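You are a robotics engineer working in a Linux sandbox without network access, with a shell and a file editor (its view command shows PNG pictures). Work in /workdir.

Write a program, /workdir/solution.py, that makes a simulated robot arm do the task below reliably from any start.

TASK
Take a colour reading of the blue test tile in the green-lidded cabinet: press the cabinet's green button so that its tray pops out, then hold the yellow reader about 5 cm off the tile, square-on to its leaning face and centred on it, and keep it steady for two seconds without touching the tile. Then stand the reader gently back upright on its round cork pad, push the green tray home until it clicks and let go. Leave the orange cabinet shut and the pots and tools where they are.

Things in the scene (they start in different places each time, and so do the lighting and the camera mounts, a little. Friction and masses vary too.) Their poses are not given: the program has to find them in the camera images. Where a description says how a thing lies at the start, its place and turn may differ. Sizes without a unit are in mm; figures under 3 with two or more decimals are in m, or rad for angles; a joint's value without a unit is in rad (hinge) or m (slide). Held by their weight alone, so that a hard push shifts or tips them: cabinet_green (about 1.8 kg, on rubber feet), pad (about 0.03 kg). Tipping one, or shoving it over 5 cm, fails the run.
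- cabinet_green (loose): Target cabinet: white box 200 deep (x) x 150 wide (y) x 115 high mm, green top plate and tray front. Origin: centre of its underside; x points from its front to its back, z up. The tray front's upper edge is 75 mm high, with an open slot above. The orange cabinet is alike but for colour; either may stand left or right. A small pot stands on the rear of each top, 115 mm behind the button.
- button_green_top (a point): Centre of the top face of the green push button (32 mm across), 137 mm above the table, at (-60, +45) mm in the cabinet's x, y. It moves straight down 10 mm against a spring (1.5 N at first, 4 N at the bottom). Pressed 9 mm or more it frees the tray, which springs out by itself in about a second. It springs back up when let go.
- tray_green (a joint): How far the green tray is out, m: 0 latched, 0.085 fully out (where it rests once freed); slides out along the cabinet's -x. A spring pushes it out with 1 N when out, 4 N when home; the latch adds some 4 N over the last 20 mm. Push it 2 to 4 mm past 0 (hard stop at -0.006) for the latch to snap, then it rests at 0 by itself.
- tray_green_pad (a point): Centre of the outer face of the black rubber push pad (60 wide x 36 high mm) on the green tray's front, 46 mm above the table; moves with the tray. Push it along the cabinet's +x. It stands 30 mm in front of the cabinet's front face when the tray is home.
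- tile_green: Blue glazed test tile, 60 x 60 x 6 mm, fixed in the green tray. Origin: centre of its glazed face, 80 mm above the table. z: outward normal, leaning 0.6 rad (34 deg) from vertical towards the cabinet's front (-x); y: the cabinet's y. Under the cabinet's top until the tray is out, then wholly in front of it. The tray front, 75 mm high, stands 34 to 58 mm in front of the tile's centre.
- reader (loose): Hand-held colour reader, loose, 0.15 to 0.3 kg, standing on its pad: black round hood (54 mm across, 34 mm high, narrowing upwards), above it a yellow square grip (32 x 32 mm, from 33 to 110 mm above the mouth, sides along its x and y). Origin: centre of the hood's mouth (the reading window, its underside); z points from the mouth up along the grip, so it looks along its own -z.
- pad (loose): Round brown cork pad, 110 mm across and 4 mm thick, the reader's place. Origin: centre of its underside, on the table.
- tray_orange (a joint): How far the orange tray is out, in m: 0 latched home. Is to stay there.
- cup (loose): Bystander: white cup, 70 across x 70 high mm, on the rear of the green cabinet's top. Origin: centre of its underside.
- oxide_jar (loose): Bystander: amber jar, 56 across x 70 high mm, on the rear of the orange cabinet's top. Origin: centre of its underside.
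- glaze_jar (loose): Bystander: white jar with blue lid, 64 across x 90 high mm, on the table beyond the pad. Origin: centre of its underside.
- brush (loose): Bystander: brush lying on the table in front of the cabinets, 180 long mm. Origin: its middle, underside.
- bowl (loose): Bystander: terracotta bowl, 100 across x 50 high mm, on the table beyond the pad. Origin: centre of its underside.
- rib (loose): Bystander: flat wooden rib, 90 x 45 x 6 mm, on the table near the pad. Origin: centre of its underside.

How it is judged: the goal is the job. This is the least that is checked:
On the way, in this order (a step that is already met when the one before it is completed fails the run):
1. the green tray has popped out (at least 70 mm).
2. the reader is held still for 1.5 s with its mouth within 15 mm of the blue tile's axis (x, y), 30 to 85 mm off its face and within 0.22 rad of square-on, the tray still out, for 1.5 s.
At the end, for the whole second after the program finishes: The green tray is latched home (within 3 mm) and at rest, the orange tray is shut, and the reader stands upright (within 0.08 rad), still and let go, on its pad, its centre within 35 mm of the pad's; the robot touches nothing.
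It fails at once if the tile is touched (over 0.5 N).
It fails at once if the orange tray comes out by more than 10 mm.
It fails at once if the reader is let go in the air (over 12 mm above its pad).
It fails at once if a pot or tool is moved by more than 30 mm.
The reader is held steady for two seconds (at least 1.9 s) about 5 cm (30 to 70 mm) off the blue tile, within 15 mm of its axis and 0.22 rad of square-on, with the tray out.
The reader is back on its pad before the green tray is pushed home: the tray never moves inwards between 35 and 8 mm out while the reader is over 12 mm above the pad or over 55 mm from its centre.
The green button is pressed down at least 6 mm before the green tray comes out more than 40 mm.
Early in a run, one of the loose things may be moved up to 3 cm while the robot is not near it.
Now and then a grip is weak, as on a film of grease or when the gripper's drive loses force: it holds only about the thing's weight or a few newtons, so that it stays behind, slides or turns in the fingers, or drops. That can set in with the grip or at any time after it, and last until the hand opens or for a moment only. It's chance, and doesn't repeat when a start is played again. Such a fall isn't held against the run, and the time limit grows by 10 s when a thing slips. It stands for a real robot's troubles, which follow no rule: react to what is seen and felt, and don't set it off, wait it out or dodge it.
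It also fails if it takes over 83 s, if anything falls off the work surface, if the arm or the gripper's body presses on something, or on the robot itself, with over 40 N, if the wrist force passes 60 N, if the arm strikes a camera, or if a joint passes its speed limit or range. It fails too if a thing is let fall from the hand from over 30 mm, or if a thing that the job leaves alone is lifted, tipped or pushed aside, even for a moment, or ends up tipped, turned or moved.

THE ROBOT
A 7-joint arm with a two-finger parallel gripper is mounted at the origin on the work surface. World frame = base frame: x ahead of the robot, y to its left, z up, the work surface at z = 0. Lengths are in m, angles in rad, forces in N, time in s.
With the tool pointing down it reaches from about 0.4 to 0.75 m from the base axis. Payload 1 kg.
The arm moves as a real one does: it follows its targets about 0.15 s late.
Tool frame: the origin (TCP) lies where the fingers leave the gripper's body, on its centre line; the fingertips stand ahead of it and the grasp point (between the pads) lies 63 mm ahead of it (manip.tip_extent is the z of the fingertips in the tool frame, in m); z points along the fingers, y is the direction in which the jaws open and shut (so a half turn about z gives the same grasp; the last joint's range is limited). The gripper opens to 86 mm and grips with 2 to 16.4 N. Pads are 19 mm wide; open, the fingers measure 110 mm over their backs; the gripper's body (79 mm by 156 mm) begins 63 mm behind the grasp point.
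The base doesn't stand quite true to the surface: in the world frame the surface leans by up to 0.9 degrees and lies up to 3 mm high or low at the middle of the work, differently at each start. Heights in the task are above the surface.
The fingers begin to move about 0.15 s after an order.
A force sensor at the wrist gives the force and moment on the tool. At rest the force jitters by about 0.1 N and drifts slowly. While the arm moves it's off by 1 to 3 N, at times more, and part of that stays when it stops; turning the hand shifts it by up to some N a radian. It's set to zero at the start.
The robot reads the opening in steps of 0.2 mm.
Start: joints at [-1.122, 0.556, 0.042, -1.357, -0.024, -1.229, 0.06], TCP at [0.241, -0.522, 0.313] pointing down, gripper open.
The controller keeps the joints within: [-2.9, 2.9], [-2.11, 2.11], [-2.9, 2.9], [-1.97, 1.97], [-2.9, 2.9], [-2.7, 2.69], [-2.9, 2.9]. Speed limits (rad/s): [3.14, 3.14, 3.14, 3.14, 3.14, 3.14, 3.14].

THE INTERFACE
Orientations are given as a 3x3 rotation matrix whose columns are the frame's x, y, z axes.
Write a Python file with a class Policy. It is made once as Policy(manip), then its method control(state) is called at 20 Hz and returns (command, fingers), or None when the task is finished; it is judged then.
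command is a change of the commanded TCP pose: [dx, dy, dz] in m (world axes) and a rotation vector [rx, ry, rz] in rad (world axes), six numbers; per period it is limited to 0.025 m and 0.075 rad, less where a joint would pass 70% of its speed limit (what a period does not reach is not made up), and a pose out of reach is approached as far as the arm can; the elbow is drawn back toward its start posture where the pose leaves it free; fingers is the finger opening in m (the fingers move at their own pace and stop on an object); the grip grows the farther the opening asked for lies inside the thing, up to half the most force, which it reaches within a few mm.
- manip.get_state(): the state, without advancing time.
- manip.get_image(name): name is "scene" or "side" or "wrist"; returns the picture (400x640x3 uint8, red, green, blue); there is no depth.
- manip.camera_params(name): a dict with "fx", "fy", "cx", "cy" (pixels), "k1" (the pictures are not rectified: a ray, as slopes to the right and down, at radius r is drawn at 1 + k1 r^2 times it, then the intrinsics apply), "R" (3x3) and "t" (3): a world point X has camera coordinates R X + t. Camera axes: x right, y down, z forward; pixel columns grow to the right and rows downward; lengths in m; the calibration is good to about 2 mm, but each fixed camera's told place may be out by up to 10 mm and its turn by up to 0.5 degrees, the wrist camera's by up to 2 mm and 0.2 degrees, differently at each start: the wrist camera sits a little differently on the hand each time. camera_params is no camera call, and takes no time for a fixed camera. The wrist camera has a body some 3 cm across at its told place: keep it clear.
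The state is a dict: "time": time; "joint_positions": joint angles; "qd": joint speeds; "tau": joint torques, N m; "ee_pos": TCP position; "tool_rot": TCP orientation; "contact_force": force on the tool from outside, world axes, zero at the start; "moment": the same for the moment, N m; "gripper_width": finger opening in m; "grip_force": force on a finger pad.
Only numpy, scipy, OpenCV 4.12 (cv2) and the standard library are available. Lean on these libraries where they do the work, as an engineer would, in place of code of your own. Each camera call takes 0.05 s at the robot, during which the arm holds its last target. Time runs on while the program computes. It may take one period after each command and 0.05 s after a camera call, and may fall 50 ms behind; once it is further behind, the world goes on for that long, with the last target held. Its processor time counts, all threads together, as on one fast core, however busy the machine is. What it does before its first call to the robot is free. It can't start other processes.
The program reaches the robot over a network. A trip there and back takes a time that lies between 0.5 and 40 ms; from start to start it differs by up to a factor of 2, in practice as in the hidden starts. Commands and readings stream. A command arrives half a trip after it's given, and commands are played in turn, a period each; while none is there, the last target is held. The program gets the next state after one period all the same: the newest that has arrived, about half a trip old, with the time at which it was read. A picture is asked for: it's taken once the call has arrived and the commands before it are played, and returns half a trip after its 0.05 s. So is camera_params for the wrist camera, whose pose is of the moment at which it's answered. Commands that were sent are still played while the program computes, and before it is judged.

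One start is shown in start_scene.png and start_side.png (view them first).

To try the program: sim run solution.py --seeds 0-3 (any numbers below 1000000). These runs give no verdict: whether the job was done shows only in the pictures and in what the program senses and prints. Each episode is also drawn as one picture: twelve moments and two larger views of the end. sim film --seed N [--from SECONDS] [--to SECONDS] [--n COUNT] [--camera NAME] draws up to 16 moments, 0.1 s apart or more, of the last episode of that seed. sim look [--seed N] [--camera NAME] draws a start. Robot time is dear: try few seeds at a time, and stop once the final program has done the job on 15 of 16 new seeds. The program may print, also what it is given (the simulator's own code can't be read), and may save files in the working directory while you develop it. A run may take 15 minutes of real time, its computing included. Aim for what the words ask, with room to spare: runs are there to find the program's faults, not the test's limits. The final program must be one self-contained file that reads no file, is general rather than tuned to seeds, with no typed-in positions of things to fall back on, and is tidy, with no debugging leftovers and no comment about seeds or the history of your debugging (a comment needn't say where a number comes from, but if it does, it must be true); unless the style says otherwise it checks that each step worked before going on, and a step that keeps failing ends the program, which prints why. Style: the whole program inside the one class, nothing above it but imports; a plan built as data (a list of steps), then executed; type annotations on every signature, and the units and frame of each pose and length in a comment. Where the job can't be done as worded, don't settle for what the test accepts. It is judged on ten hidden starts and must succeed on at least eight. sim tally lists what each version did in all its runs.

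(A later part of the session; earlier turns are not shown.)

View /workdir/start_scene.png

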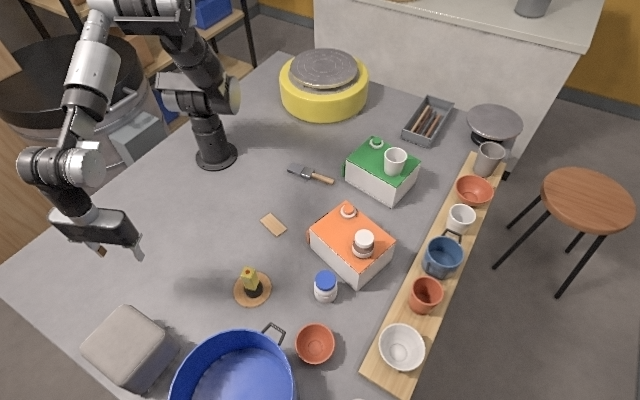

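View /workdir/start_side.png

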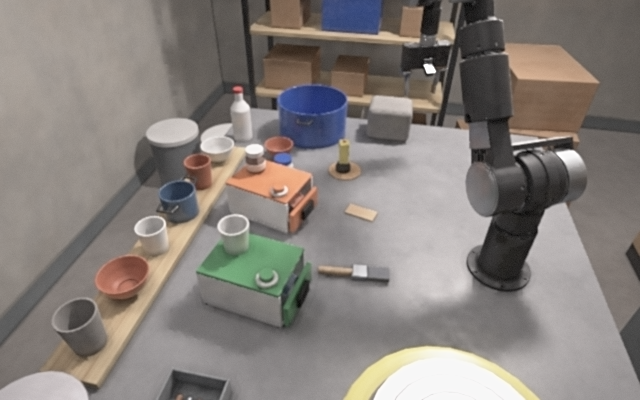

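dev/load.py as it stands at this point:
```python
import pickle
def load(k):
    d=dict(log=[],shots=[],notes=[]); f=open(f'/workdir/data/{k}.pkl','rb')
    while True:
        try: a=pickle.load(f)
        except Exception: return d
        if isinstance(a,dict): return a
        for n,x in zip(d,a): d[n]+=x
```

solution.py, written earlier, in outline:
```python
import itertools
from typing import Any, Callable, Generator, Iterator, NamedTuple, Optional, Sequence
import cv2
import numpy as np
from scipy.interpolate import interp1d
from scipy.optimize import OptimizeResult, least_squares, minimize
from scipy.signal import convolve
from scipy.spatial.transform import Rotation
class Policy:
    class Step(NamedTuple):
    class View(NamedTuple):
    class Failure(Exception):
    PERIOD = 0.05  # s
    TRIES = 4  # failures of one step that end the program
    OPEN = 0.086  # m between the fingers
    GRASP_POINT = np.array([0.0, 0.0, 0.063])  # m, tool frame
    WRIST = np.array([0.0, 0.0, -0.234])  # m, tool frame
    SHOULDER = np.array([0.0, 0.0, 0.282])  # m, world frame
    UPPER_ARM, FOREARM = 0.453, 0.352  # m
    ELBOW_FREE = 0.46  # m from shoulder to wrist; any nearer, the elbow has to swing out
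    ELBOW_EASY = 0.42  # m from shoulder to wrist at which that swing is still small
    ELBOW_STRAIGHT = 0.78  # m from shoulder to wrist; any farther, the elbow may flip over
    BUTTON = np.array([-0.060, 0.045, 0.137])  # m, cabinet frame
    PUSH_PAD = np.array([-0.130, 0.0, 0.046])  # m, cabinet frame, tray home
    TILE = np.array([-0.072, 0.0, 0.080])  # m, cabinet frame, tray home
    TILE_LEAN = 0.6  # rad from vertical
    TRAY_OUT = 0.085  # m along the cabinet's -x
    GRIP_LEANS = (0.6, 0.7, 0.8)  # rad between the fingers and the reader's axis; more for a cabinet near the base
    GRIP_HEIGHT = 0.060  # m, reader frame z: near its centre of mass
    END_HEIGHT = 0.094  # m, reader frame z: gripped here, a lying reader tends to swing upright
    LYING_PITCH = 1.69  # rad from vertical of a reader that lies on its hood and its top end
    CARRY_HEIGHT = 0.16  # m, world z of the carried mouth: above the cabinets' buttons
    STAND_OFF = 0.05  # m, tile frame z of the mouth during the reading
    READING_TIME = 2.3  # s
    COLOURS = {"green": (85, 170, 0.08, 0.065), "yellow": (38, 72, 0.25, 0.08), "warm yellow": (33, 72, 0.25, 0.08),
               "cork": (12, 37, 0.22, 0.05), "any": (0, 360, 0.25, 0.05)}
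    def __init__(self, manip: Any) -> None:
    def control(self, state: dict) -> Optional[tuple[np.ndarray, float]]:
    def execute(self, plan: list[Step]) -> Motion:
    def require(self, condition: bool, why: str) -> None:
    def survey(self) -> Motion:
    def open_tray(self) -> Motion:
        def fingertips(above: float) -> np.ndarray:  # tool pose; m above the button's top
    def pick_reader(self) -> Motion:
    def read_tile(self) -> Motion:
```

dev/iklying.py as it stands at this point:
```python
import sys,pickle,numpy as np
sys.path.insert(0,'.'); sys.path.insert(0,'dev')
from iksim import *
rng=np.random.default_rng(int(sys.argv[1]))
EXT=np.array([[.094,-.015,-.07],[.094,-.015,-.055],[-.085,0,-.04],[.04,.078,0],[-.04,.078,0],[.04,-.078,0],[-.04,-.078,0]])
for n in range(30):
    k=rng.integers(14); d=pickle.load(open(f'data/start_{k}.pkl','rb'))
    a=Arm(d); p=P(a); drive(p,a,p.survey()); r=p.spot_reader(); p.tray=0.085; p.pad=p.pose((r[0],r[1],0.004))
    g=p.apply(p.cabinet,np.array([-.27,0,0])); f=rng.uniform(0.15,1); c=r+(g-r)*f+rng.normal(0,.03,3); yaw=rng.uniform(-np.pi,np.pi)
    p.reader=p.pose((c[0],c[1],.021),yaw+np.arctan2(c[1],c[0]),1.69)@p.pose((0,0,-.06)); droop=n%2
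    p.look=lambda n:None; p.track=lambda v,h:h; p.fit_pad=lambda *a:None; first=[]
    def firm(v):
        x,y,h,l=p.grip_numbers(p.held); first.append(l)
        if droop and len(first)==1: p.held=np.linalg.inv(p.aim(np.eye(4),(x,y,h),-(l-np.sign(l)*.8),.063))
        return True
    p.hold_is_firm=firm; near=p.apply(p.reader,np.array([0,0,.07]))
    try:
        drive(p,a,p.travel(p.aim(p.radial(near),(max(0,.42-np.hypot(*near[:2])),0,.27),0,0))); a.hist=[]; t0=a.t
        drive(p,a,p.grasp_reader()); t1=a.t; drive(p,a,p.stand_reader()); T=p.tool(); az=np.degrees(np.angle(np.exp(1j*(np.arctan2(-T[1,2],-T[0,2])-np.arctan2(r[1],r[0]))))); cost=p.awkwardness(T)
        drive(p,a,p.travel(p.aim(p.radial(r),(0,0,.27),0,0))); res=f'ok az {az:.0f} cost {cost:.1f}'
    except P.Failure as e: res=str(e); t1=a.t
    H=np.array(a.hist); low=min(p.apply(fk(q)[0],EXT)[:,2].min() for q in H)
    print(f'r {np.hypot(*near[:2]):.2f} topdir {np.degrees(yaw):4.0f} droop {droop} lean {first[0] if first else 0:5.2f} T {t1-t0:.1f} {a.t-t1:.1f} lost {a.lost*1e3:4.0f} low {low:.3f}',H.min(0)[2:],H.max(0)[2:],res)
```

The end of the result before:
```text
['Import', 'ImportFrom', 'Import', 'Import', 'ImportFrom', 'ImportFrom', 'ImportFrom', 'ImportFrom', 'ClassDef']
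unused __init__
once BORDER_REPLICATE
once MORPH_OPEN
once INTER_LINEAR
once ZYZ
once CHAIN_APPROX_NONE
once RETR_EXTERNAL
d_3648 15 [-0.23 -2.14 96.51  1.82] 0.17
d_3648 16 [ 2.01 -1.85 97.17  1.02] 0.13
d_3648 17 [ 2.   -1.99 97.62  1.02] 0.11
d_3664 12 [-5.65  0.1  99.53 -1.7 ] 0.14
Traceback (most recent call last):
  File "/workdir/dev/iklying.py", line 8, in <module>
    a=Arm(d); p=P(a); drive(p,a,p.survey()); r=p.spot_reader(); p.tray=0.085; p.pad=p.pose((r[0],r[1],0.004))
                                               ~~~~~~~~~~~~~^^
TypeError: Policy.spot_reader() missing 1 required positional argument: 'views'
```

```bash
cd /workdir && sed -i 's/r=p.spot_reader();/r=p.reader[:3,3];/' dev/iklying.py && python3 dev/iklying.py 1 | cut -c1-200; python3 - <<'E'
import sys,numpy as np,importlib.util,pickle
sys.path.insert(0,'.'); sys.path.insert(0,'dev')
from solution import Policy as P
from sol_f import Policy as O
from load import load
class M:
    tip_extent=0.0749
    def get_image(s,n): s.s=[x for x in s.d['shots'] if x['name']==n][0]; return s.s['im']
    def camera_params(s,n): return s.s['p']
m=M(); m.d=load('f_112'); a,b=P(m),O(m); a.overview(); b.overview(); rng=np.random.default_rng(0)
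print(max(abs(a.awkwardness(T)-b.awkwardness(T)) for T in [a.aim(a.pose((rng.uniform(.35,.65),rng.uniform(-.4,.2),0),rng.uniform(-3,3)),(0,0,.06),-.7,.063) for _ in range(200)]))
E
```

```text
r 0.43 topdir  -28 droop 0 lean -1.40 T 5.6 9.7 lost    0 low 0.022 [ 0.27 -1.97 -0.21 -1.65 -2.09] [ 1.39 -1.55  0.72 -0.76  0.54] ok az -98 cost 6.9
r 0.44 topdir   91 droop 1 lean  1.40 T 6.4 12.0 lost    0 low 0.074 [-0.64 -1.97 -0.28 -1.91  0.14] [ 0.47 -1.25  1.52 -0.54  2.05] ok az -130 cost 0.5
r 0.36 topdir -132 droop 0 lean  2.00 T 5.9 10.9 lost    0 low 0.020 [-0.53 -1.97 -0.15 -1.82 -1.01] [ 0.27 -1.47  1.47 -0.64  0.64] ok az -121 cost 0.5
r 0.44 topdir  -79 droop 1 lean -1.10 T 6.3 9.7 lost    0 low 0.055 [ 0.13 -1.91 -0.23 -1.68 -1.9 ] [ 0.94 -1.28  0.54 -0.9   0.81] ok az -100 cost 2.0
r 0.33 topdir  -80 droop 0 lean -1.10 T 6.4 10.8 lost    0 low 0.055 [-0.7  -1.97 -0.74 -1.59  0.12] [ 0.42 -1.01  0.75 -0.93  2.37] ok az 82 cost 5.3
r 0.50 topdir  100 droop 1 lean  1.40 T 6.3 10.8 lost    7 low 0.074 [-0.59 -1.97 -1.47 -2.04 -1.09] [ 0.43 -1.22  0.24 -0.49  1.88] ok az 127 cost 0.5
r 0.37 topdir -158 droop 0 lean  2.00 T 5.5 10.0 lost    0 low 0.020 [-0.25 -1.97 -0.18 -1.93 -0.42] [ 0.37 -1.21  0.93 -0.72  0.85] ok az -79 cost 3.0
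r 0.34 topdir  122 droop 1 lean  2.15 T 6.1 11.4 lost    5 low 0.022 [-1.11 -1.97 -1.15 -1.81 -0.63] [ 0.45 -1.62  0.76 -0.37  0.54] ok az 121 cost 0.3
r 0.40 topdir   66 droop 0 lean -1.10 T 6.1 10.1 lost    0 low 0.055 [-0.97 -1.97 -0.75 -1.62 -0.28] [ 0.5  -1.36 -0.   -0.79  2.45] ok az 91 cost 5.5
r 0.39 topdir -151 droop 1 lean  2.00 T 5.6 11.4 lost    0 low 0.043 [-1.77 -1.97 -2.52 -1.88 -0.39] [ 0.45 -1.17 -0.08  1.56  2.4 ] ok az 140 cost 0.2
r 0.47 topdir -177 droop 0 lean  1.70 T 5.3 12.7 lost    1 low 0.022 [-0.05 -1.97 -0.23 -1.9  -0.05] [ 0.63 -1.36  1.73 -0.49  0.7 ] ok az -136 cost 0.5
0.0
Traceback (most recent call last):
  File "/workdir/dev/iklying.py", line 22, in <module>
    H=np.array(a.hist); low=min(p.apply(fk(q)[0],EXT)[:,2].min() for q in H)
                            ~~~^^^^^^^^^^^^^^^^^^^^^^^^^^^^^^^^^^^^^^^^^^^^^
ValueError: min() iterable argument is empty
```

```bash
cd /workdir && md5sum solution.py && sim run solution.py --seeds 100-107
```

```text
a1696d18a0b076cf0dae2c64bd70d371  solution.py
seed 100: ran (49.38 s, 3.07 s of it while the program computed)
  peaks (forces smoothed over 0.04 s; joint_speed as a share of its limit): {'wrist_N': 13.61, 'joint_speed': 0.4}
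  printed:
    Done after 47.9 s.
seed 101: ran (43.23 s, 2.47 s of it while the program computed)
  peaks (forces smoothed over 0.04 s; joint_speed as a share of its limit): {'wrist_N': 14.65, 'joint_speed': 0.34}
  printed:
    Done after 41.8 s.
seed 102: ran (58.46 s, 3.61 s of it while the program computed)
  peaks (forces smoothed over 0.04 s; joint_speed as a share of its limit): {'wrist_N': 10.94, 'joint_speed': 0.39}
  printed:
    18.9 s: 'pick reader' failed: the reader did not come along.
    Done after 57.0 s.
seed 103: ran (43.94 s, 2.93 s of it while the program computed)
  peaks (forces smoothed over 0.04 s; joint_speed as a share of its limit): {'wrist_N': 13.24, 'joint_speed': 0.39}
  printed:
    Done after 42.5 s.
seed 104: ran (47.13 s, 2.88 s of it while the program computed)
  peaks (forces smoothed over 0.04 s; joint_speed as a share of its limit): {'wrist_N': 11.19, 'joint_speed': 0.41}
  printed:
    Done after 45.7 s.
seed 105: ran (48.58 s, 2.3 s of it while the program computed)
  peaks (forces smoothed over 0.04 s; joint_speed as a share of its limit): {'wrist_N': 12.07, 'joint_speed': 0.42}
  printed:
    Done after 47.1 s.
seed 106: ran (45.02 s, 2.43 s of it while the program computed)
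  peaks (forces smoothed over 0.04 s; joint_speed as a share of its limit): {'wrist_N': 11.62, 'joint_speed': 0.43}
  printed:
    Done after 43.6 s.
seed 107: ran (48.8 s, 2.49 s of it while the program computed)
  peaks (forces smoothed over 0.04 s; joint_speed as a share of its limit): {'wrist_N': 12.69, 'joint_speed': 0.43}
  printed:
    Done after 47.4 s.
seed 100 drawn, picture: /workdir/pics/film_72_100.png
seed 101 drawn, picture: /workdir/pics/film_72_101.png
seed 102 drawn, picture: /workdir/pics/film_72_102.png
seed 103 drawn, picture: /workdir/pics/film_72_103.png
seed 104 drawn, picture: /workdir/pics/film_72_104.png
seed 105 drawn, picture: /workdir/pics/film_72_105.png
seed 106 drawn, picture: /workdir/pics/film_72_106.png
seed 107 drawn, picture: /workdir/pics/film_72_107.png
8 run
```

View /workdir/pics/film_72_102.png

```bash
cd /workdir && sim tally | tail -3; cat > dev/ends.py <<'E'
import sys,cv2,numpy as np
ims=[cv2.putText(cv2.imread(f)[675:].copy(),f[-7:-4],(250,30),0,1,(0,0,255),2) for f in sys.argv[1:]]
A=np.vstack([np.hstack(ims[k:k+2]) for k in range(0,len(ims),2)]); cv2.imwrite('m1.png',cv2.resize(A,None,fx=.8,fy=.8,interpolation=cv2.INTER_AREA))
E
python3 dev/ends.py pics/film_72_10?.png
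```

View /workdir/m1.png

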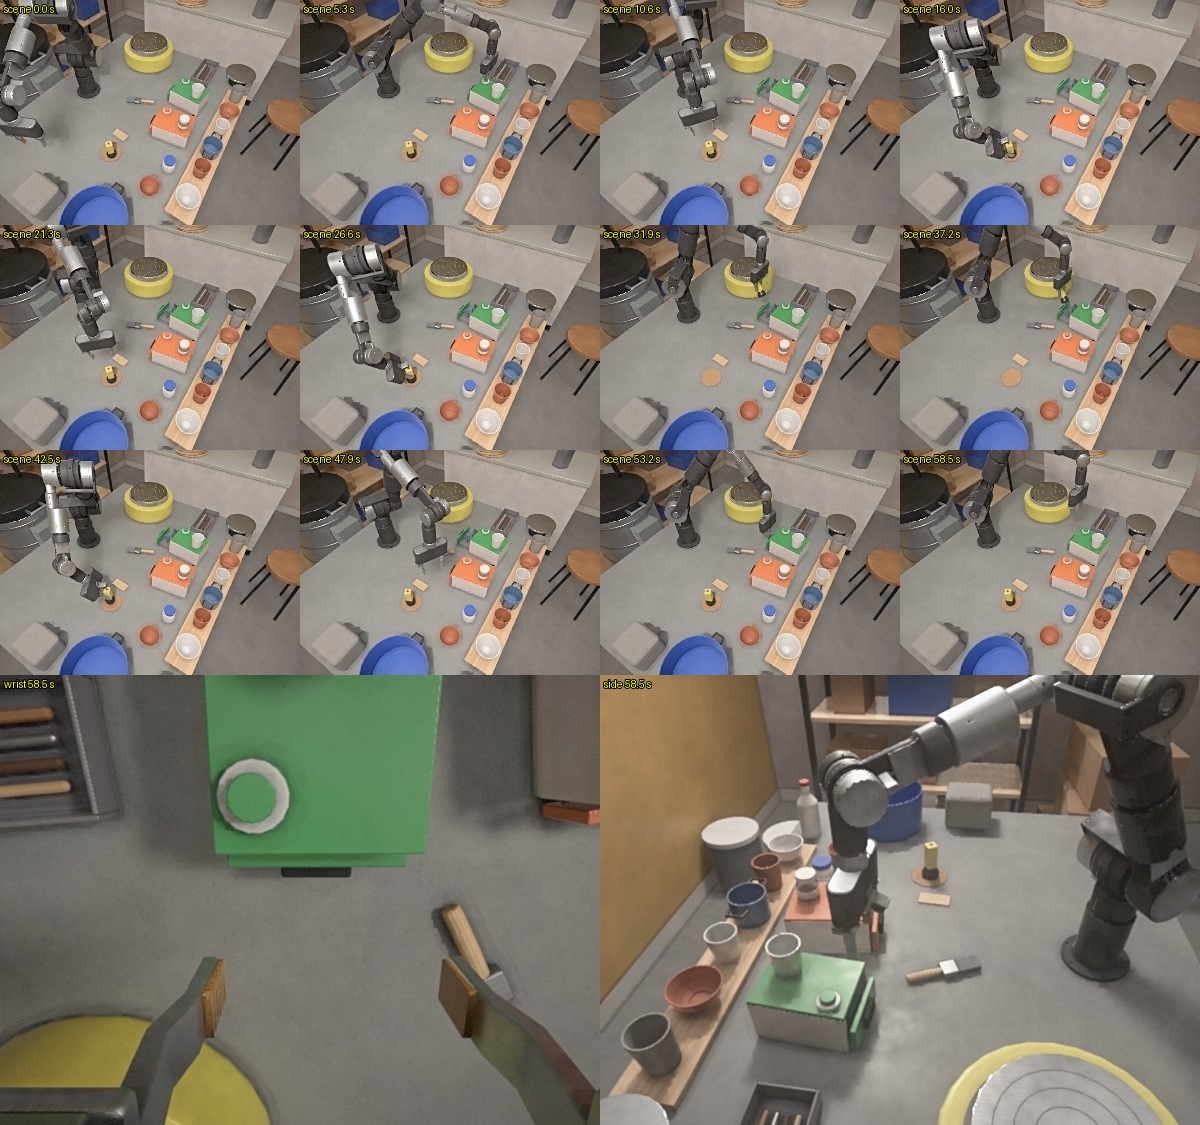

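```text
version 11, dev/run_g.py: 4 runs, on seeds 12-15; peak wrist force 14 N, highest fall 97 mm, largest shift of a thing to be left alone 60 mm
version 12, dev/run_h.py: 4 runs, on seeds 9,11-12,14; peak wrist force 28 N, highest fall 134 mm, largest shift of a thing to be left alone 21 mm
version 13, solution.py as it stands: 8 runs, on seeds 100-107; peak wrist force 15 N, highest fall 0 mm, largest shift of a thing to be left alone 0 mm
```

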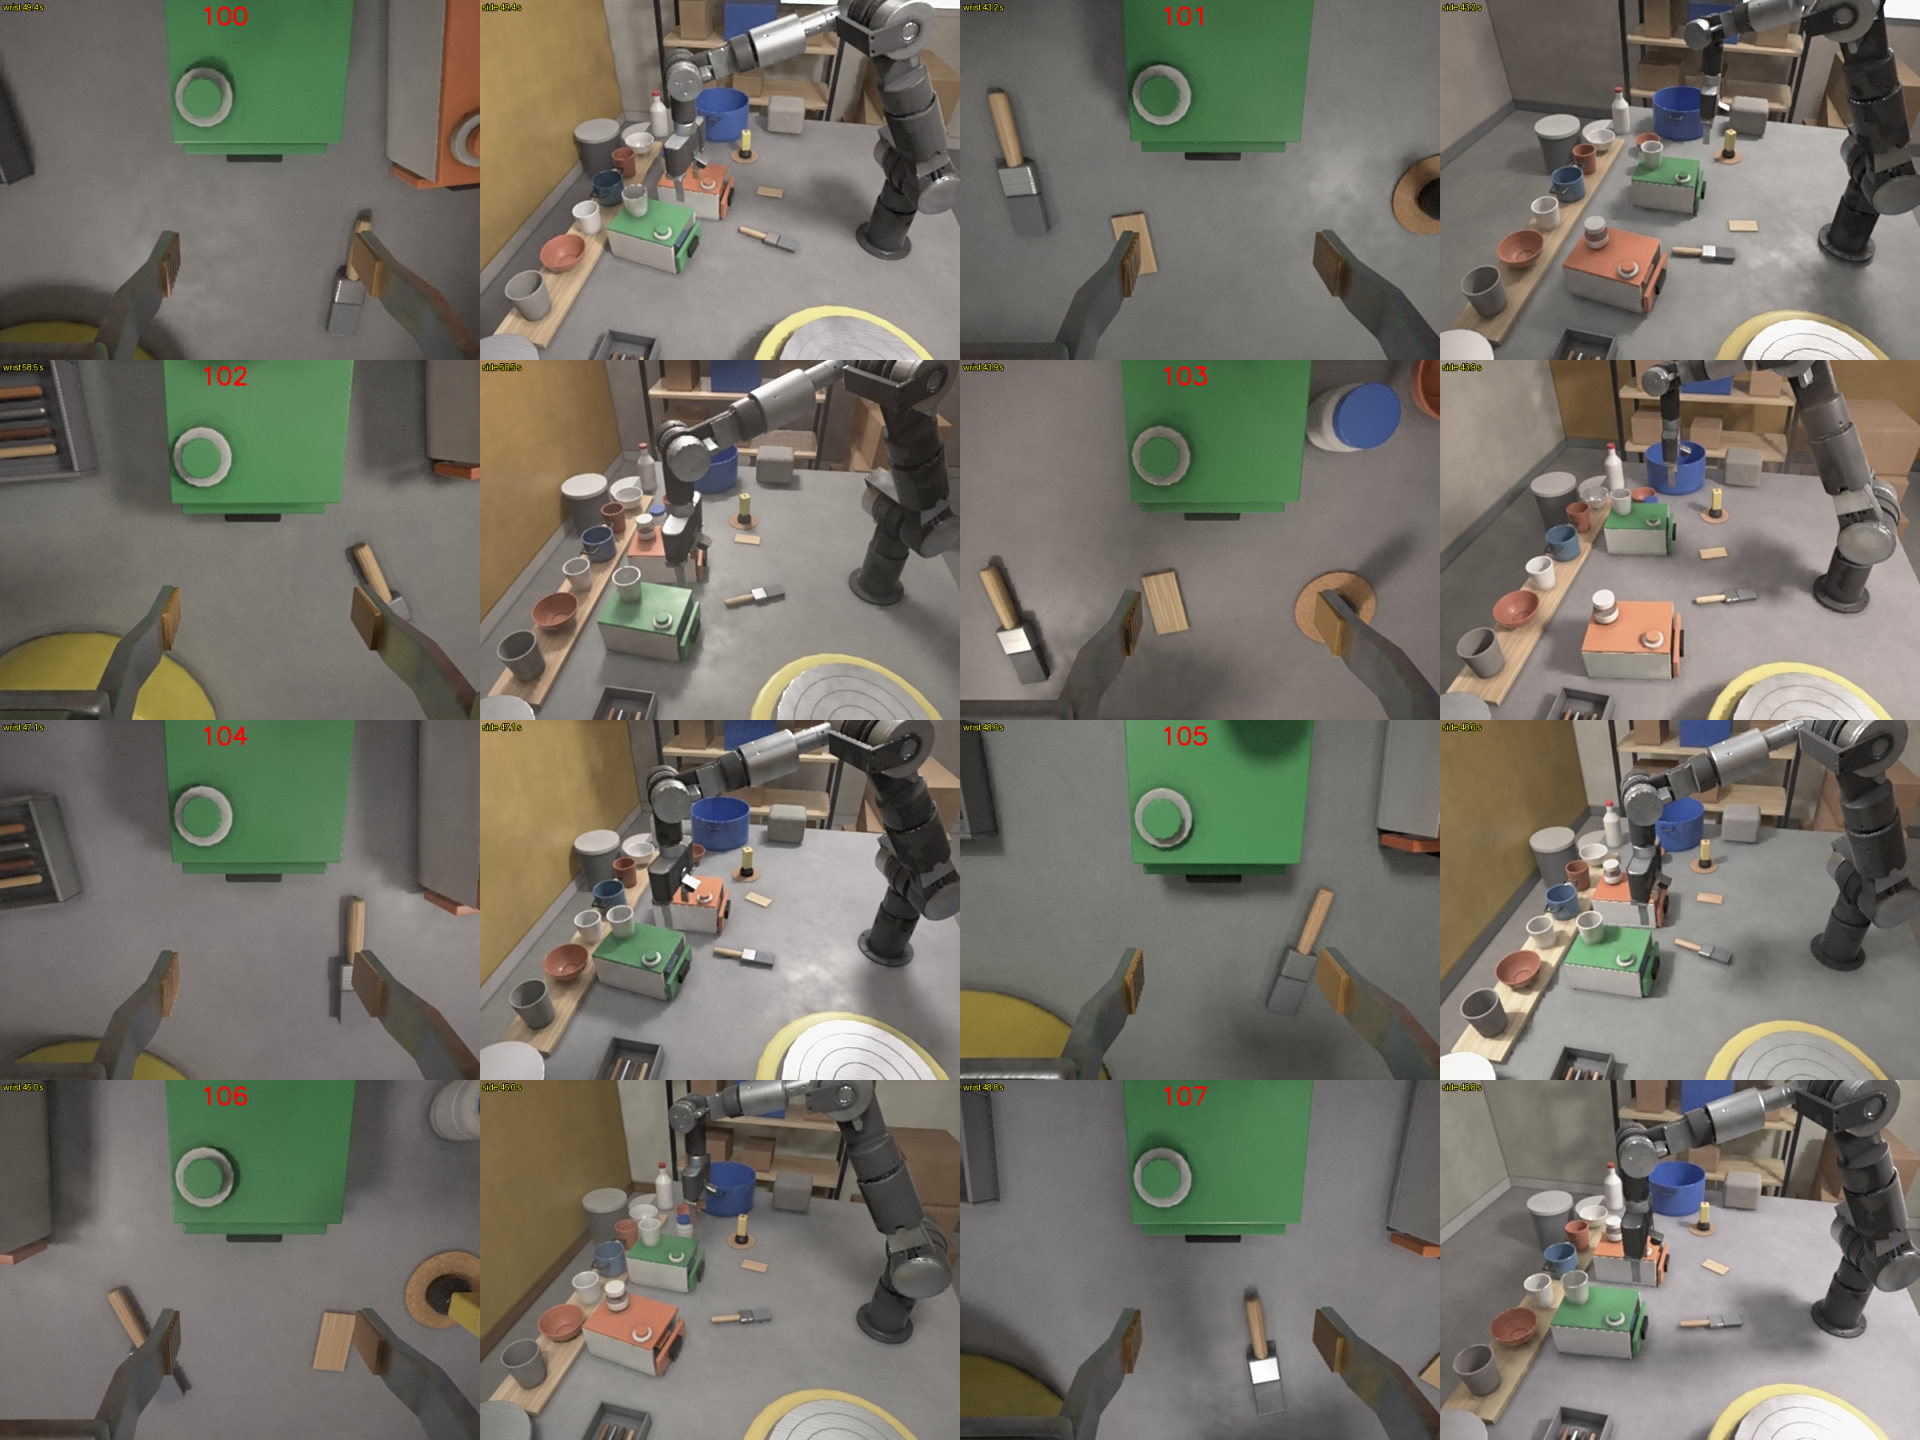

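```bash
cd /workdir && sim run solution.py --seeds 108-115 | grep -v "printed:"; sim tally | tail -1; python3 dev/ends.py $(ls pics/film_*_10[89].png pics/film_*_11[0-5].png); sim film --seed 100 --from 19 --to 28 --n 12 --camera side
```

View /workdir/m1.png

```text
seed 108: ran (49.89 s, 2.79 s of it while the program computed)
  peaks (forces smoothed over 0.04 s; joint_speed as a share of its limit): {'wrist_N': 10.94, 'joint_speed': 0.41}
    Done after 48.4 s.
seed 109: ran (49.88 s, 2.97 s of it while the program computed)
  peaks (forces smoothed over 0.04 s; joint_speed as a share of its limit): {'wrist_N': 13.39, 'joint_speed': 0.39}
    15.4 s: 'pick reader' failed: the reader did not come along.
    Done after 48.4 s.
seed 110: ran (44.39 s, 2.55 s of it while the program computed)
  peaks (forces smoothed over 0.04 s; joint_speed as a share of its limit): {'wrist_N': 12.26, 'joint_speed': 0.43}
    Done after 42.9 s.
seed 111: ran (46.23 s, 2.42 s of it while the program computed)
  peaks (forces smoothed over 0.04 s; joint_speed as a share of its limit): {'wrist_N': 12.92, 'joint_speed': 0.43}
    Done after 44.8 s.
seed 112: ran (45.49 s, 2.58 s of it while the program computed)
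  peaks (forces smoothed over 0.04 s; joint_speed as a share of its limit): {'wrist_N': 12.64, 'joint_speed': 0.36}
    Done after 44.0 s.
seed 113: ran (49.56 s, 2.66 s of it while the program computed)
  peaks (forces smoothed over 0.04 s; joint_speed as a share of its limit): {'wrist_N': 12.7, 'joint_speed': 0.42}
    Done after 48.1 s.
seed 114: ran (51.18 s, 2.81 s of it while the program computed)
  peaks (forces smoothed over 0.04 s; joint_speed as a share of its limit): {'wrist_N': 13.93, 'joint_speed': 0.41}
    15.6 s: 'pick reader' failed: the reader did not come along.
    Done after 49.8 s.
seed 115: ran (42.86 s, 2.66 s of it while the program computed)
  peaks (forces smoothed over 0.04 s; joint_speed as a share of its limit): {'wrist_N': 11.59, 'joint_speed': 0.38}
    Done after 41.5 s.
seed 108 drawn, picture: /workdir/pics/film_80_108.png
seed 109 drawn, picture: /workdir/pics/film_80_109.png
seed 110 drawn, picture: /workdir/pics/film_80_110.png
seed 111 drawn, picture: /workdir/pics/film_80_111.png
seed 112 drawn, picture: /workdir/pics/film_80_112.png
seed 113 drawn, picture: /workdir/pics/film_80_113.png
seed 114 drawn, picture: /workdir/pics/film_80_114.png
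seed 115 drawn, picture: /workdir/pics/film_80_115.png
8 run
version 13, solution.py as it stands: 16 runs, on seeds 100-115; peak wrist force 15 N, highest fall 0 mm, largest shift of a thing to be left alone 0 mm
picture: /workdir/pics/part_6_100.png
```

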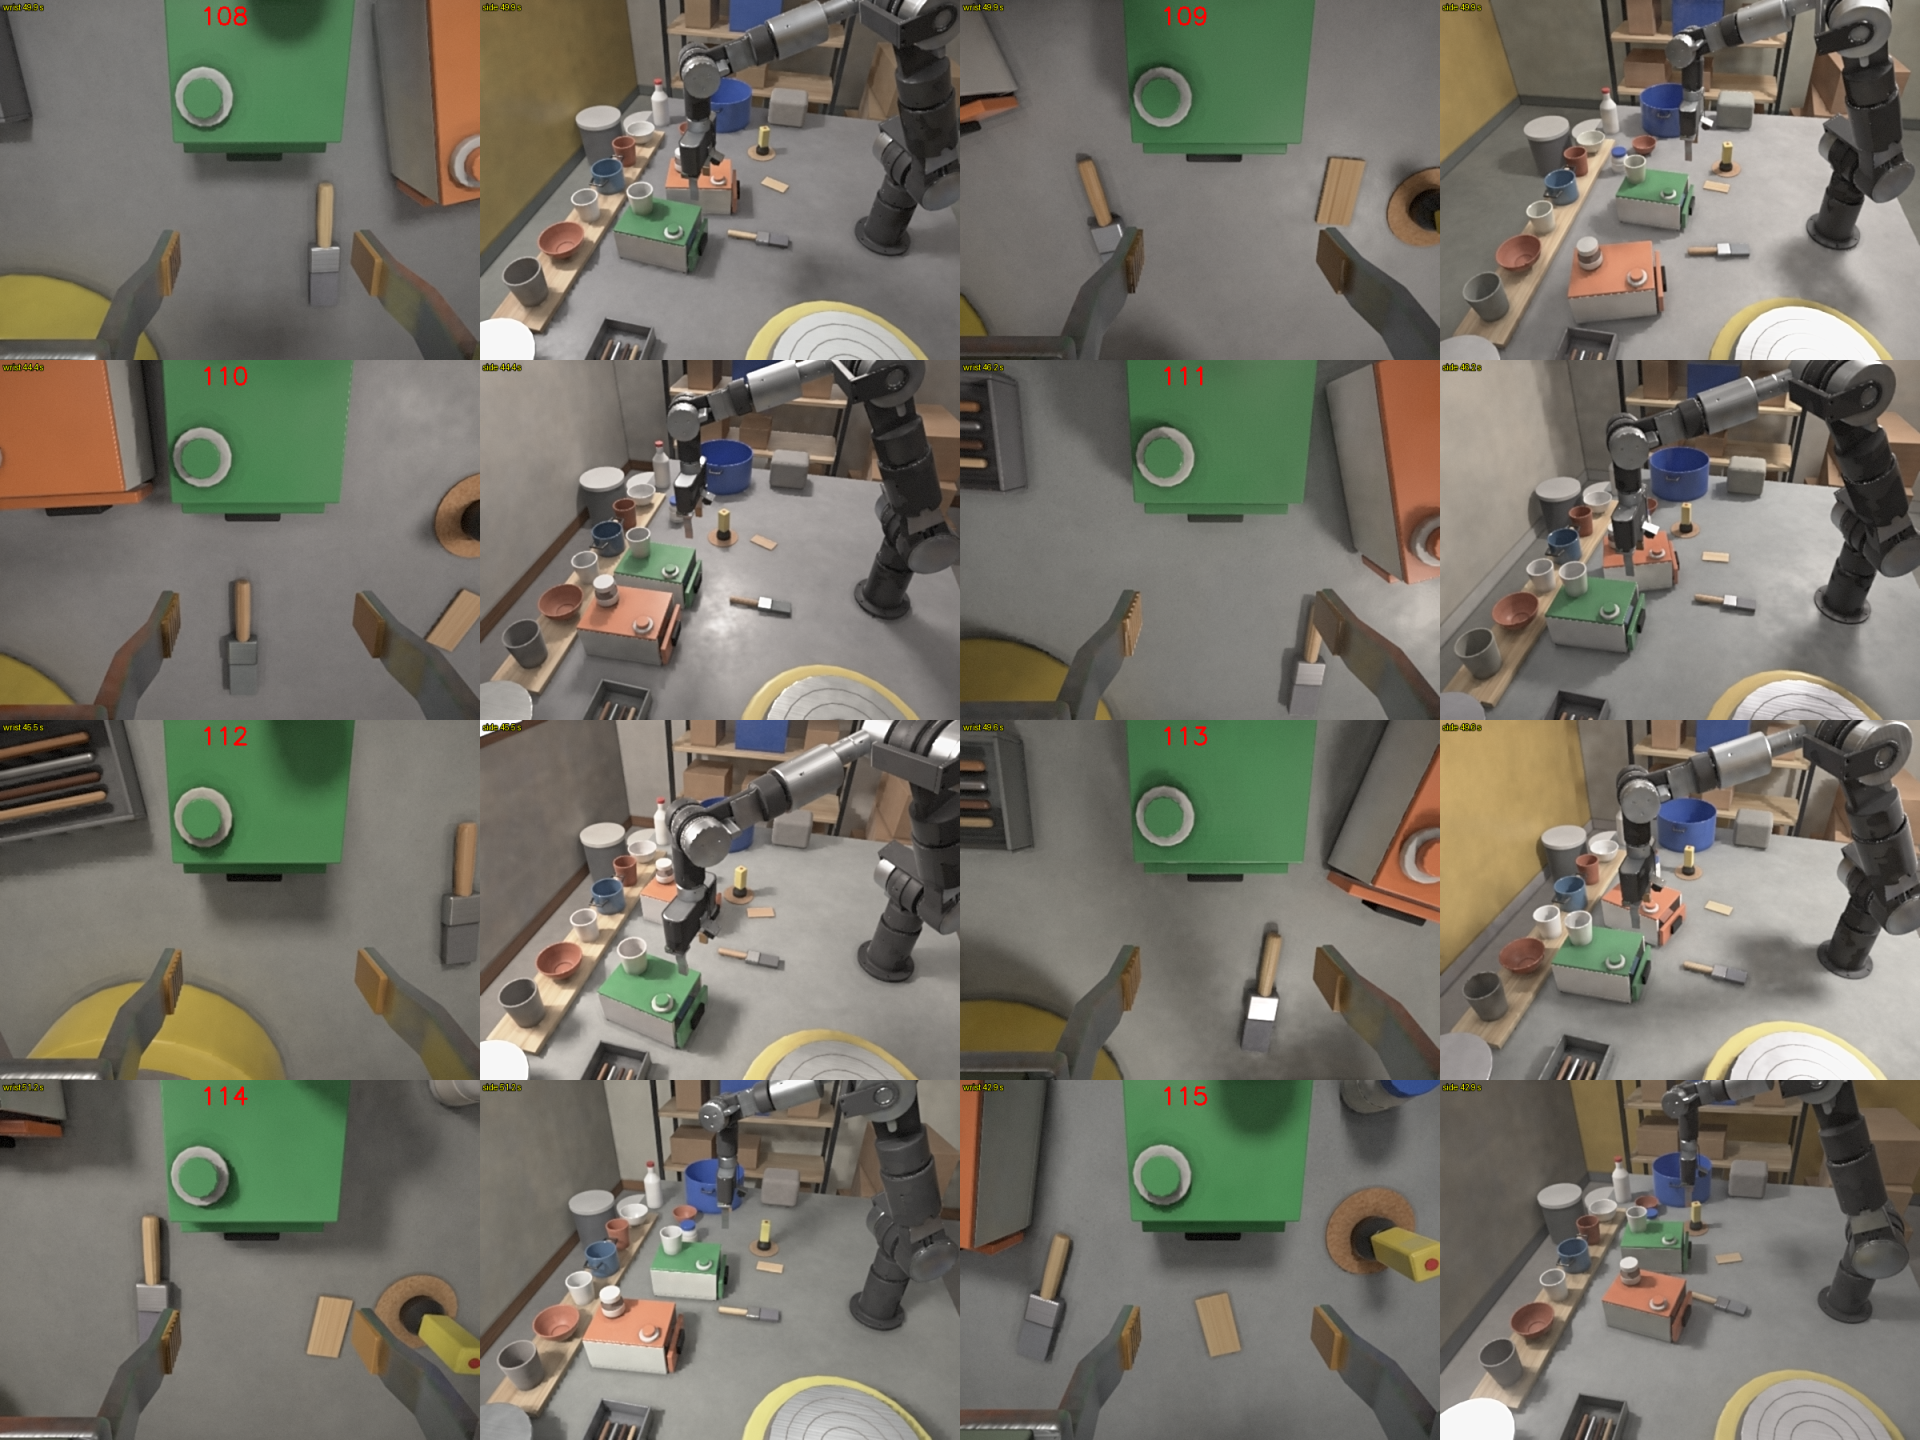

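View /workdir/pics/part_6_100.png

```bash
cd /workdir && md5sum solution.py; wc -l solution.py; grep -n -i "seed\|debug\|todo\|open(\|pickle" solution.py; sed -n 140,345p solution.py
```

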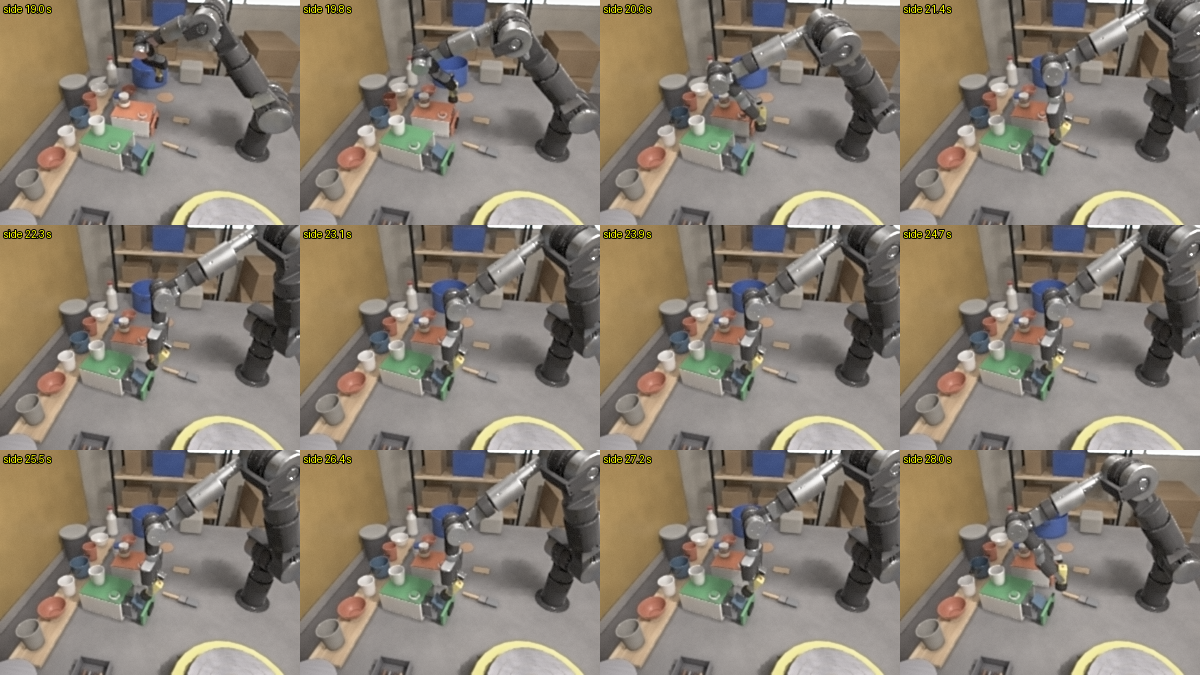

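```text
a1696d18a0b076cf0dae2c64bd70d371  solution.py
775 solution.py
            raise self.Failure(why)

    # ------------------------------------------------------------------ the plan's steps

    def survey(self) -> Motion:
        """Finds the green cabinet and the reader roughly, with the fixed cameras."""
        views = self.overview()
        yield from self.wait(0.1)
        self.mount = np.linalg.inv(self.tool()) @ self.camera("wrist")[2]
        tops = [self.on_level(view, max(blobs, key=cv2.contourArea), self.plate[:, 2].max()).mean(axis=0)
                for view in views if (blobs := self.blobs(view, "green", 200))]
        self.require(bool(tops), "no green cabinet is in sight")
        starts = [self.radial(np.mean(tops, axis=0)) @ self.pose(yaw=turn) for turn in (-0.6, 0.0)]
        self.require(self.fit_cabinet(views, starts, (0.0,), 0.008, 0.3), "the green cabinet was not recognised")
        self.reader = self.pose(self.spot_reader(views))

    def open_tray(self) -> Motion:
        """Presses the button to its stop with the shut fingers, and sees the tray out."""
        def fingertips(above: float) -> np.ndarray:  # tool pose; m above the button's top
            return self.aim(self.cabinet, self.BUTTON + (0, 0, above), 0.0, self.manip.tip_extent)

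        yield from self.inspect_cabinet()
        if self.tray < 0.075:
            self.fingers = 0.0
            yield from self.move(fingertips(0.04), fingertips(0.008))
            felt = yield from self.push(fingertips(-0.022), speed=0.018, limit=6.5)
            yield from self.wait(0.2)
            yield from self.move(fingertips(0.04), settle=False)
            yield from self.inspect_cabinet()
            self.require(self.tray >= 0.075, "the tray did not pop out" if felt else "the button was not felt")

    def pick_reader(self) -> Motion:
        """Takes the reader. One that slipped or fell is first stood on its pad, if a reading is still due."""
        if self.held is not None:
            yield from self.stand_reader()
        yield from self.inspect_reader(self.spot_reader(self.overview()))
        if not self.upright() and not self.tile_read:
            yield from self.grasp_reader()
            yield from self.stand_reader()
            yield from self.inspect_reader(self.reader[:3, 3])
            self.require(self.upright(), "the reader fell over again")
        if not (self.tile_read and self.reader_home()):
            yield from self.grasp_reader()

    def read_tile(self) -> Motion:
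        """Holds the reader square-on to the tile, and watches that it stays put in the fingers."""
        def facing(off: float) -> np.ndarray:  # tool pose; the mouth is off m along the tile's normal
            return self.tile() @ self.pose((0, 0, off)) @ np.linalg.inv(self.held)

        if self.tile_read:
            return
        before = facing(0.09)
        yield from self.move(self.raised(self.tool()), self.overhead(before), before, speed=0.25, settle=False)
        view = self.look("wrist")
        self.require(self.hold_is_firm(view), "the reader slipped on the way")
        self.fit_cabinet([view], self.around(self.cabinet), (self.tray,), 0.001, 0.5)  # in case the cabinet was shifted
        yield from self.move(facing(self.STAND_OFF), speed=0.1)
        until = self.state["time"] + self.READING_TIME
        while self.state["time"] < until:
            yield from self.wait(0.2)
            self.require(self.hold_is_firm(self.look("wrist")), "the reader slipped during the reading")
        self.tile_read = True

    def return_reader(self) -> Motion:
        """Stands the reader on its pad, and sees it standing there."""
        if self.held is not None:
            yield from self.stand_reader()
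            yield from self.inspect_reader(self.reader[:3, 3])
        self.require(self.reader_home(), "the reader does not stand in the middle of its pad")

    def close_tray(self) -> Motion:
        """Pushes the tray through its latch to the hard stop, and sees it stay home."""
        def fingertips(out: float, above: float, tilts: tuple[float, float]) -> np.ndarray:
            # Tool pose with the fingers' edge, 6 mm from their middle, on the push pad of a tray that is out m out,
            # above m over its centre. Tilted forward (rad) the hand clears the cabinet; tilted back it reaches nearer.
            point = self.PUSH_PAD + (-out - 0.006, 0, above)  # m, cabinet frame
            return self.first_in_reach([self.aim(self.cabinet, point, tilt, self.manip.tip_extent)
                                        for tilt in np.linspace(*tilts, 8)])

        yield from self.inspect_cabinet()
        if self.tray > 0.01:
            self.fingers = 0.0
            start, far, close = self.tray + 0.018, (0.0, -0.35), (0.15, 0.03)
            before = fingertips(start, 0.009, far)
            yield from self.move(self.pose((0, 0, 0.1)) @ before, before)
            yield from self.move(fingertips(0.035, 0.009, close), speed=0.07, settle=False)
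            # The latch takes about as much force as slides the cabinet, so the fingers also drag it down onto its feet.
            yield from self.push(fingertips(0.0, 0.0, close), speed=0.03, limit=9.0)
            yield from self.push(fingertips(-0.012, -0.002, close), speed=0.01, limit=3.0)
            clear = self.pose(self.cabinet[:3, 0] * -0.022) @ self.tool()
            yield from self.move(clear, self.pose((0, 0, 0.1)) @ clear, speed=0.15, settle=False)
            yield from self.inspect_cabinet()
            self.require(self.tray <= 0.01, "the tray did not latch")

    # ------------------------------------------------------------------ handling the reader

    def tile(self) -> np.ndarray:
        """The blue tile's pose: it is fixed in the tray."""
        return self.cabinet @ self.pose(self.TILE - (self.tray, 0, 0), pitch=-self.TILE_LEAN)

    def upright(self) -> bool:
        return bool(self.reader[2, 2] > np.cos(0.5))

    def reader_home(self) -> bool:
        return self.upright() and bool(np.linalg.norm((self.reader - self.pad)[:2, 3]) < 0.025)

    def grasp_reader(self) -> Motion:
        """Grips the reader from its least awkward side, and lifts it a little to try the grip."""
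        options = []  # penalty, reader pose (turned about its own axis), grasp pose in the reader frame
        if self.upright():
            facing = self.tile() @ self.pose((0, 0, self.STAND_OFF))
            reading = self.first_in_reach([self.gripping(facing, (0, 0, self.GRIP_HEIGHT), lean)
                                           for lean in self.GRIP_LEANS])
            for quarter in range(4):
                options.append((0.0, self.reader @ self.pose(yaw=quarter * np.pi / 2), np.linalg.inv(facing) @ reading))
        else:
            # The more the hand leans towards the top end now, the less it must lean to stand the reader up.
            for side, lean in itertools.product((1, -1), np.arange(1.1, 2.2, 0.15)):
                penalty = 8 * (lean - 1.1) ** 2 + 2.5 * (side < 0)
                grasp = self.gripping(np.eye(4), (0.008 * side, 0, self.END_HEIGHT), side * lean)
                options.append((penalty, self.reader @ self.pose(yaw=np.pi * (side > 0)), grasp))
        _, reader, grasp = min(options, key=lambda option: option[0] + self.awkwardness(option[1] @ option[2]))
        goal = reader @ grasp
        self.require(self.reach(goal) > 0.37, "the reader lies too near the base")
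        self.fingers = 0.07
        yield from self.move(goal @ self.pose((0, 0, -0.09)))
        if self.upright():
            yield from self.move(goal, speed=0.12)
        else:
            yield from self.move(goal @ self.pose((0, 0, -0.02)), speed=0.12)
            yield from self.push(goal, speed=0.03, limit=4.0)
        self.fingers = 0.0
        yield from self.wait(0.55)
        self.require(0.028 < self.state["gripper_width"] < 0.037, "the fingers did not close on the reader's grip")
        self.held = np.linalg.inv(grasp)
        if not self.upright():
            yield from self.move(self.pose((0, 0, 0.13)) @ self.tool(), speed=0.12, settle=False)
            self.held = self.track(self.look("wrist"), self.held)  # it may well have swung
            return
        self.held = self.track(self.look("wrist"), self.held)
        ground = (self.tool() @ self.held)[2, 3]  # m, world z of what it stands on
        if np.linalg.norm((self.reader - self.pad)[:2, 3]) < 0.04:
            self.pad[2, 3] = ground
        yield from self.move(self.pose((0, 0, 0.012)) @ self.tool(), speed=0.08, settle=False)
        if not self.hold_is_firm(self.look("wrist")):
            yield from self.set_down(self.pose((0, 0, ground - 0.006 - (self.tool() @ self.held)[2, 3])) @ self.tool())
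            raise self.Failure("the reader did not come along")

    def stand_reader(self) -> Motion:
        """Stands the reader on the pad, however it sits in the fingers, and lets go once it is down."""
        def over_pad(yaw: float, height: float) -> np.ndarray:  # tool pose; the mouth is height m above the pad
            lean = self.grip_numbers(self.held)[3]
            spare = lean - np.clip(lean, -1.4, 1.4)  # rad left for it to right itself: the hand must clear the table
            mouth = self.pad[:3, 3] + (0, 0, height + 0.027 * abs(spare))
            return self.pose(mouth, yaw, -spare) @ np.linalg.inv(self.held)

        here = self.tool() @ self.held
        yaw = np.arctan2(here[1, 0], here[0, 0])
        if np.linalg.norm((here - self.pad)[:3, 3]) > 0.05 or here[2, 2] < np.cos(0.3):
            yaw = min(np.arange(24) * np.pi / 12, key=lambda turn: self.awkwardness(over_pad(turn, 0.0)))
            yield from self.move(self.raised(self.tool()), self.overhead(self.tool()), over_pad(yaw, self.CARRY_HEIGHT),
                                 over_pad(yaw, 0.05), speed=0.25, settle=False)
            view = self.look("wrist")
            self.hold_is_firm(view)
            self.fit_pad(view, self.pad[:3, 3], 0.0005)
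        yield from self.move(over_pad(yaw, 0.007), speed=0.1)
        yield from self.set_down(over_pad(yaw, -0.010))

    def set_down(self, lowest: np.ndarray) -> Motion:
        """Lowers the reader until it is felt to rest, at most to the given tool pose, and lets go."""
        yield from self.push(lowest, speed=0.01, limit=2.0)
        self.reader, self.held, self.fingers = self.tool() @ self.held, None, self.OPEN
        yield from self.wait(0.4)

    def hold_is_firm(self, view: View) -> bool:
        """Whether the reader sits in the fingers as before. If it has moved, its new pose is kept."""
        seen = self.track(view, self.held)
        _, _, slide, turn = self.grip_numbers(seen) - self.grip_numbers(self.held)
        if abs(slide) < 0.007 and abs(turn) < 0.14:
            return self.state["grip_force"] > 4.0
        self.held = seen
        return False

    def gripping(self, reader: np.ndarray, point: Sequence[float], lean: float) -> np.ndarray:
        """The tool pose that grips a reader at a point (m, reader frame), leaning (rad) from its axis."""
        return self.aim(reader, point, -lean, self.GRASP_POINT[2])

    def grip_numbers(self, held: np.ndarray) -> np.ndarray:
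        """The grasp point (m, reader frame) and the fingers' lean (rad) for a reader pose in the tool frame."""
        tool = np.linalg.inv(held)
        return np.r_[self.apply(tool, self.GRASP_POINT), np.arctan2(-tool[0, 2], -tool[2, 2])]

    def raised(self, tool: np.ndarray) -> np.ndarray:
        """The tool pose lifted until the reader's mouth is at the carrying height."""
        return self.pose((0, 0, max(0.0, self.CARRY_HEIGHT - (tool @ self.held)[2, 3]))) @ tool

    def overhead(self, tool: np.ndarray) -> np.ndarray:
        """An easy carrying pose on the base's side of a tool pose: wrist untwisted, a well gripped reader upright."""
        _, _, height, lean = self.grip_numbers(self.held)
        point = self.apply(tool, self.GRASP_POINT)
        inward = max(0.045, np.hypot(*point[:2]) - 0.46)  # m; farther out, the leaning hand would stretch the arm
        return self.gripping(self.radial(point), (-inward, 0, self.CARRY_HEIGHT + height),
                             np.clip(lean, min(self.GRIP_LEANS), max(self.GRIP_LEANS)))

    # ------------------------------------------------------------------ finding things
```

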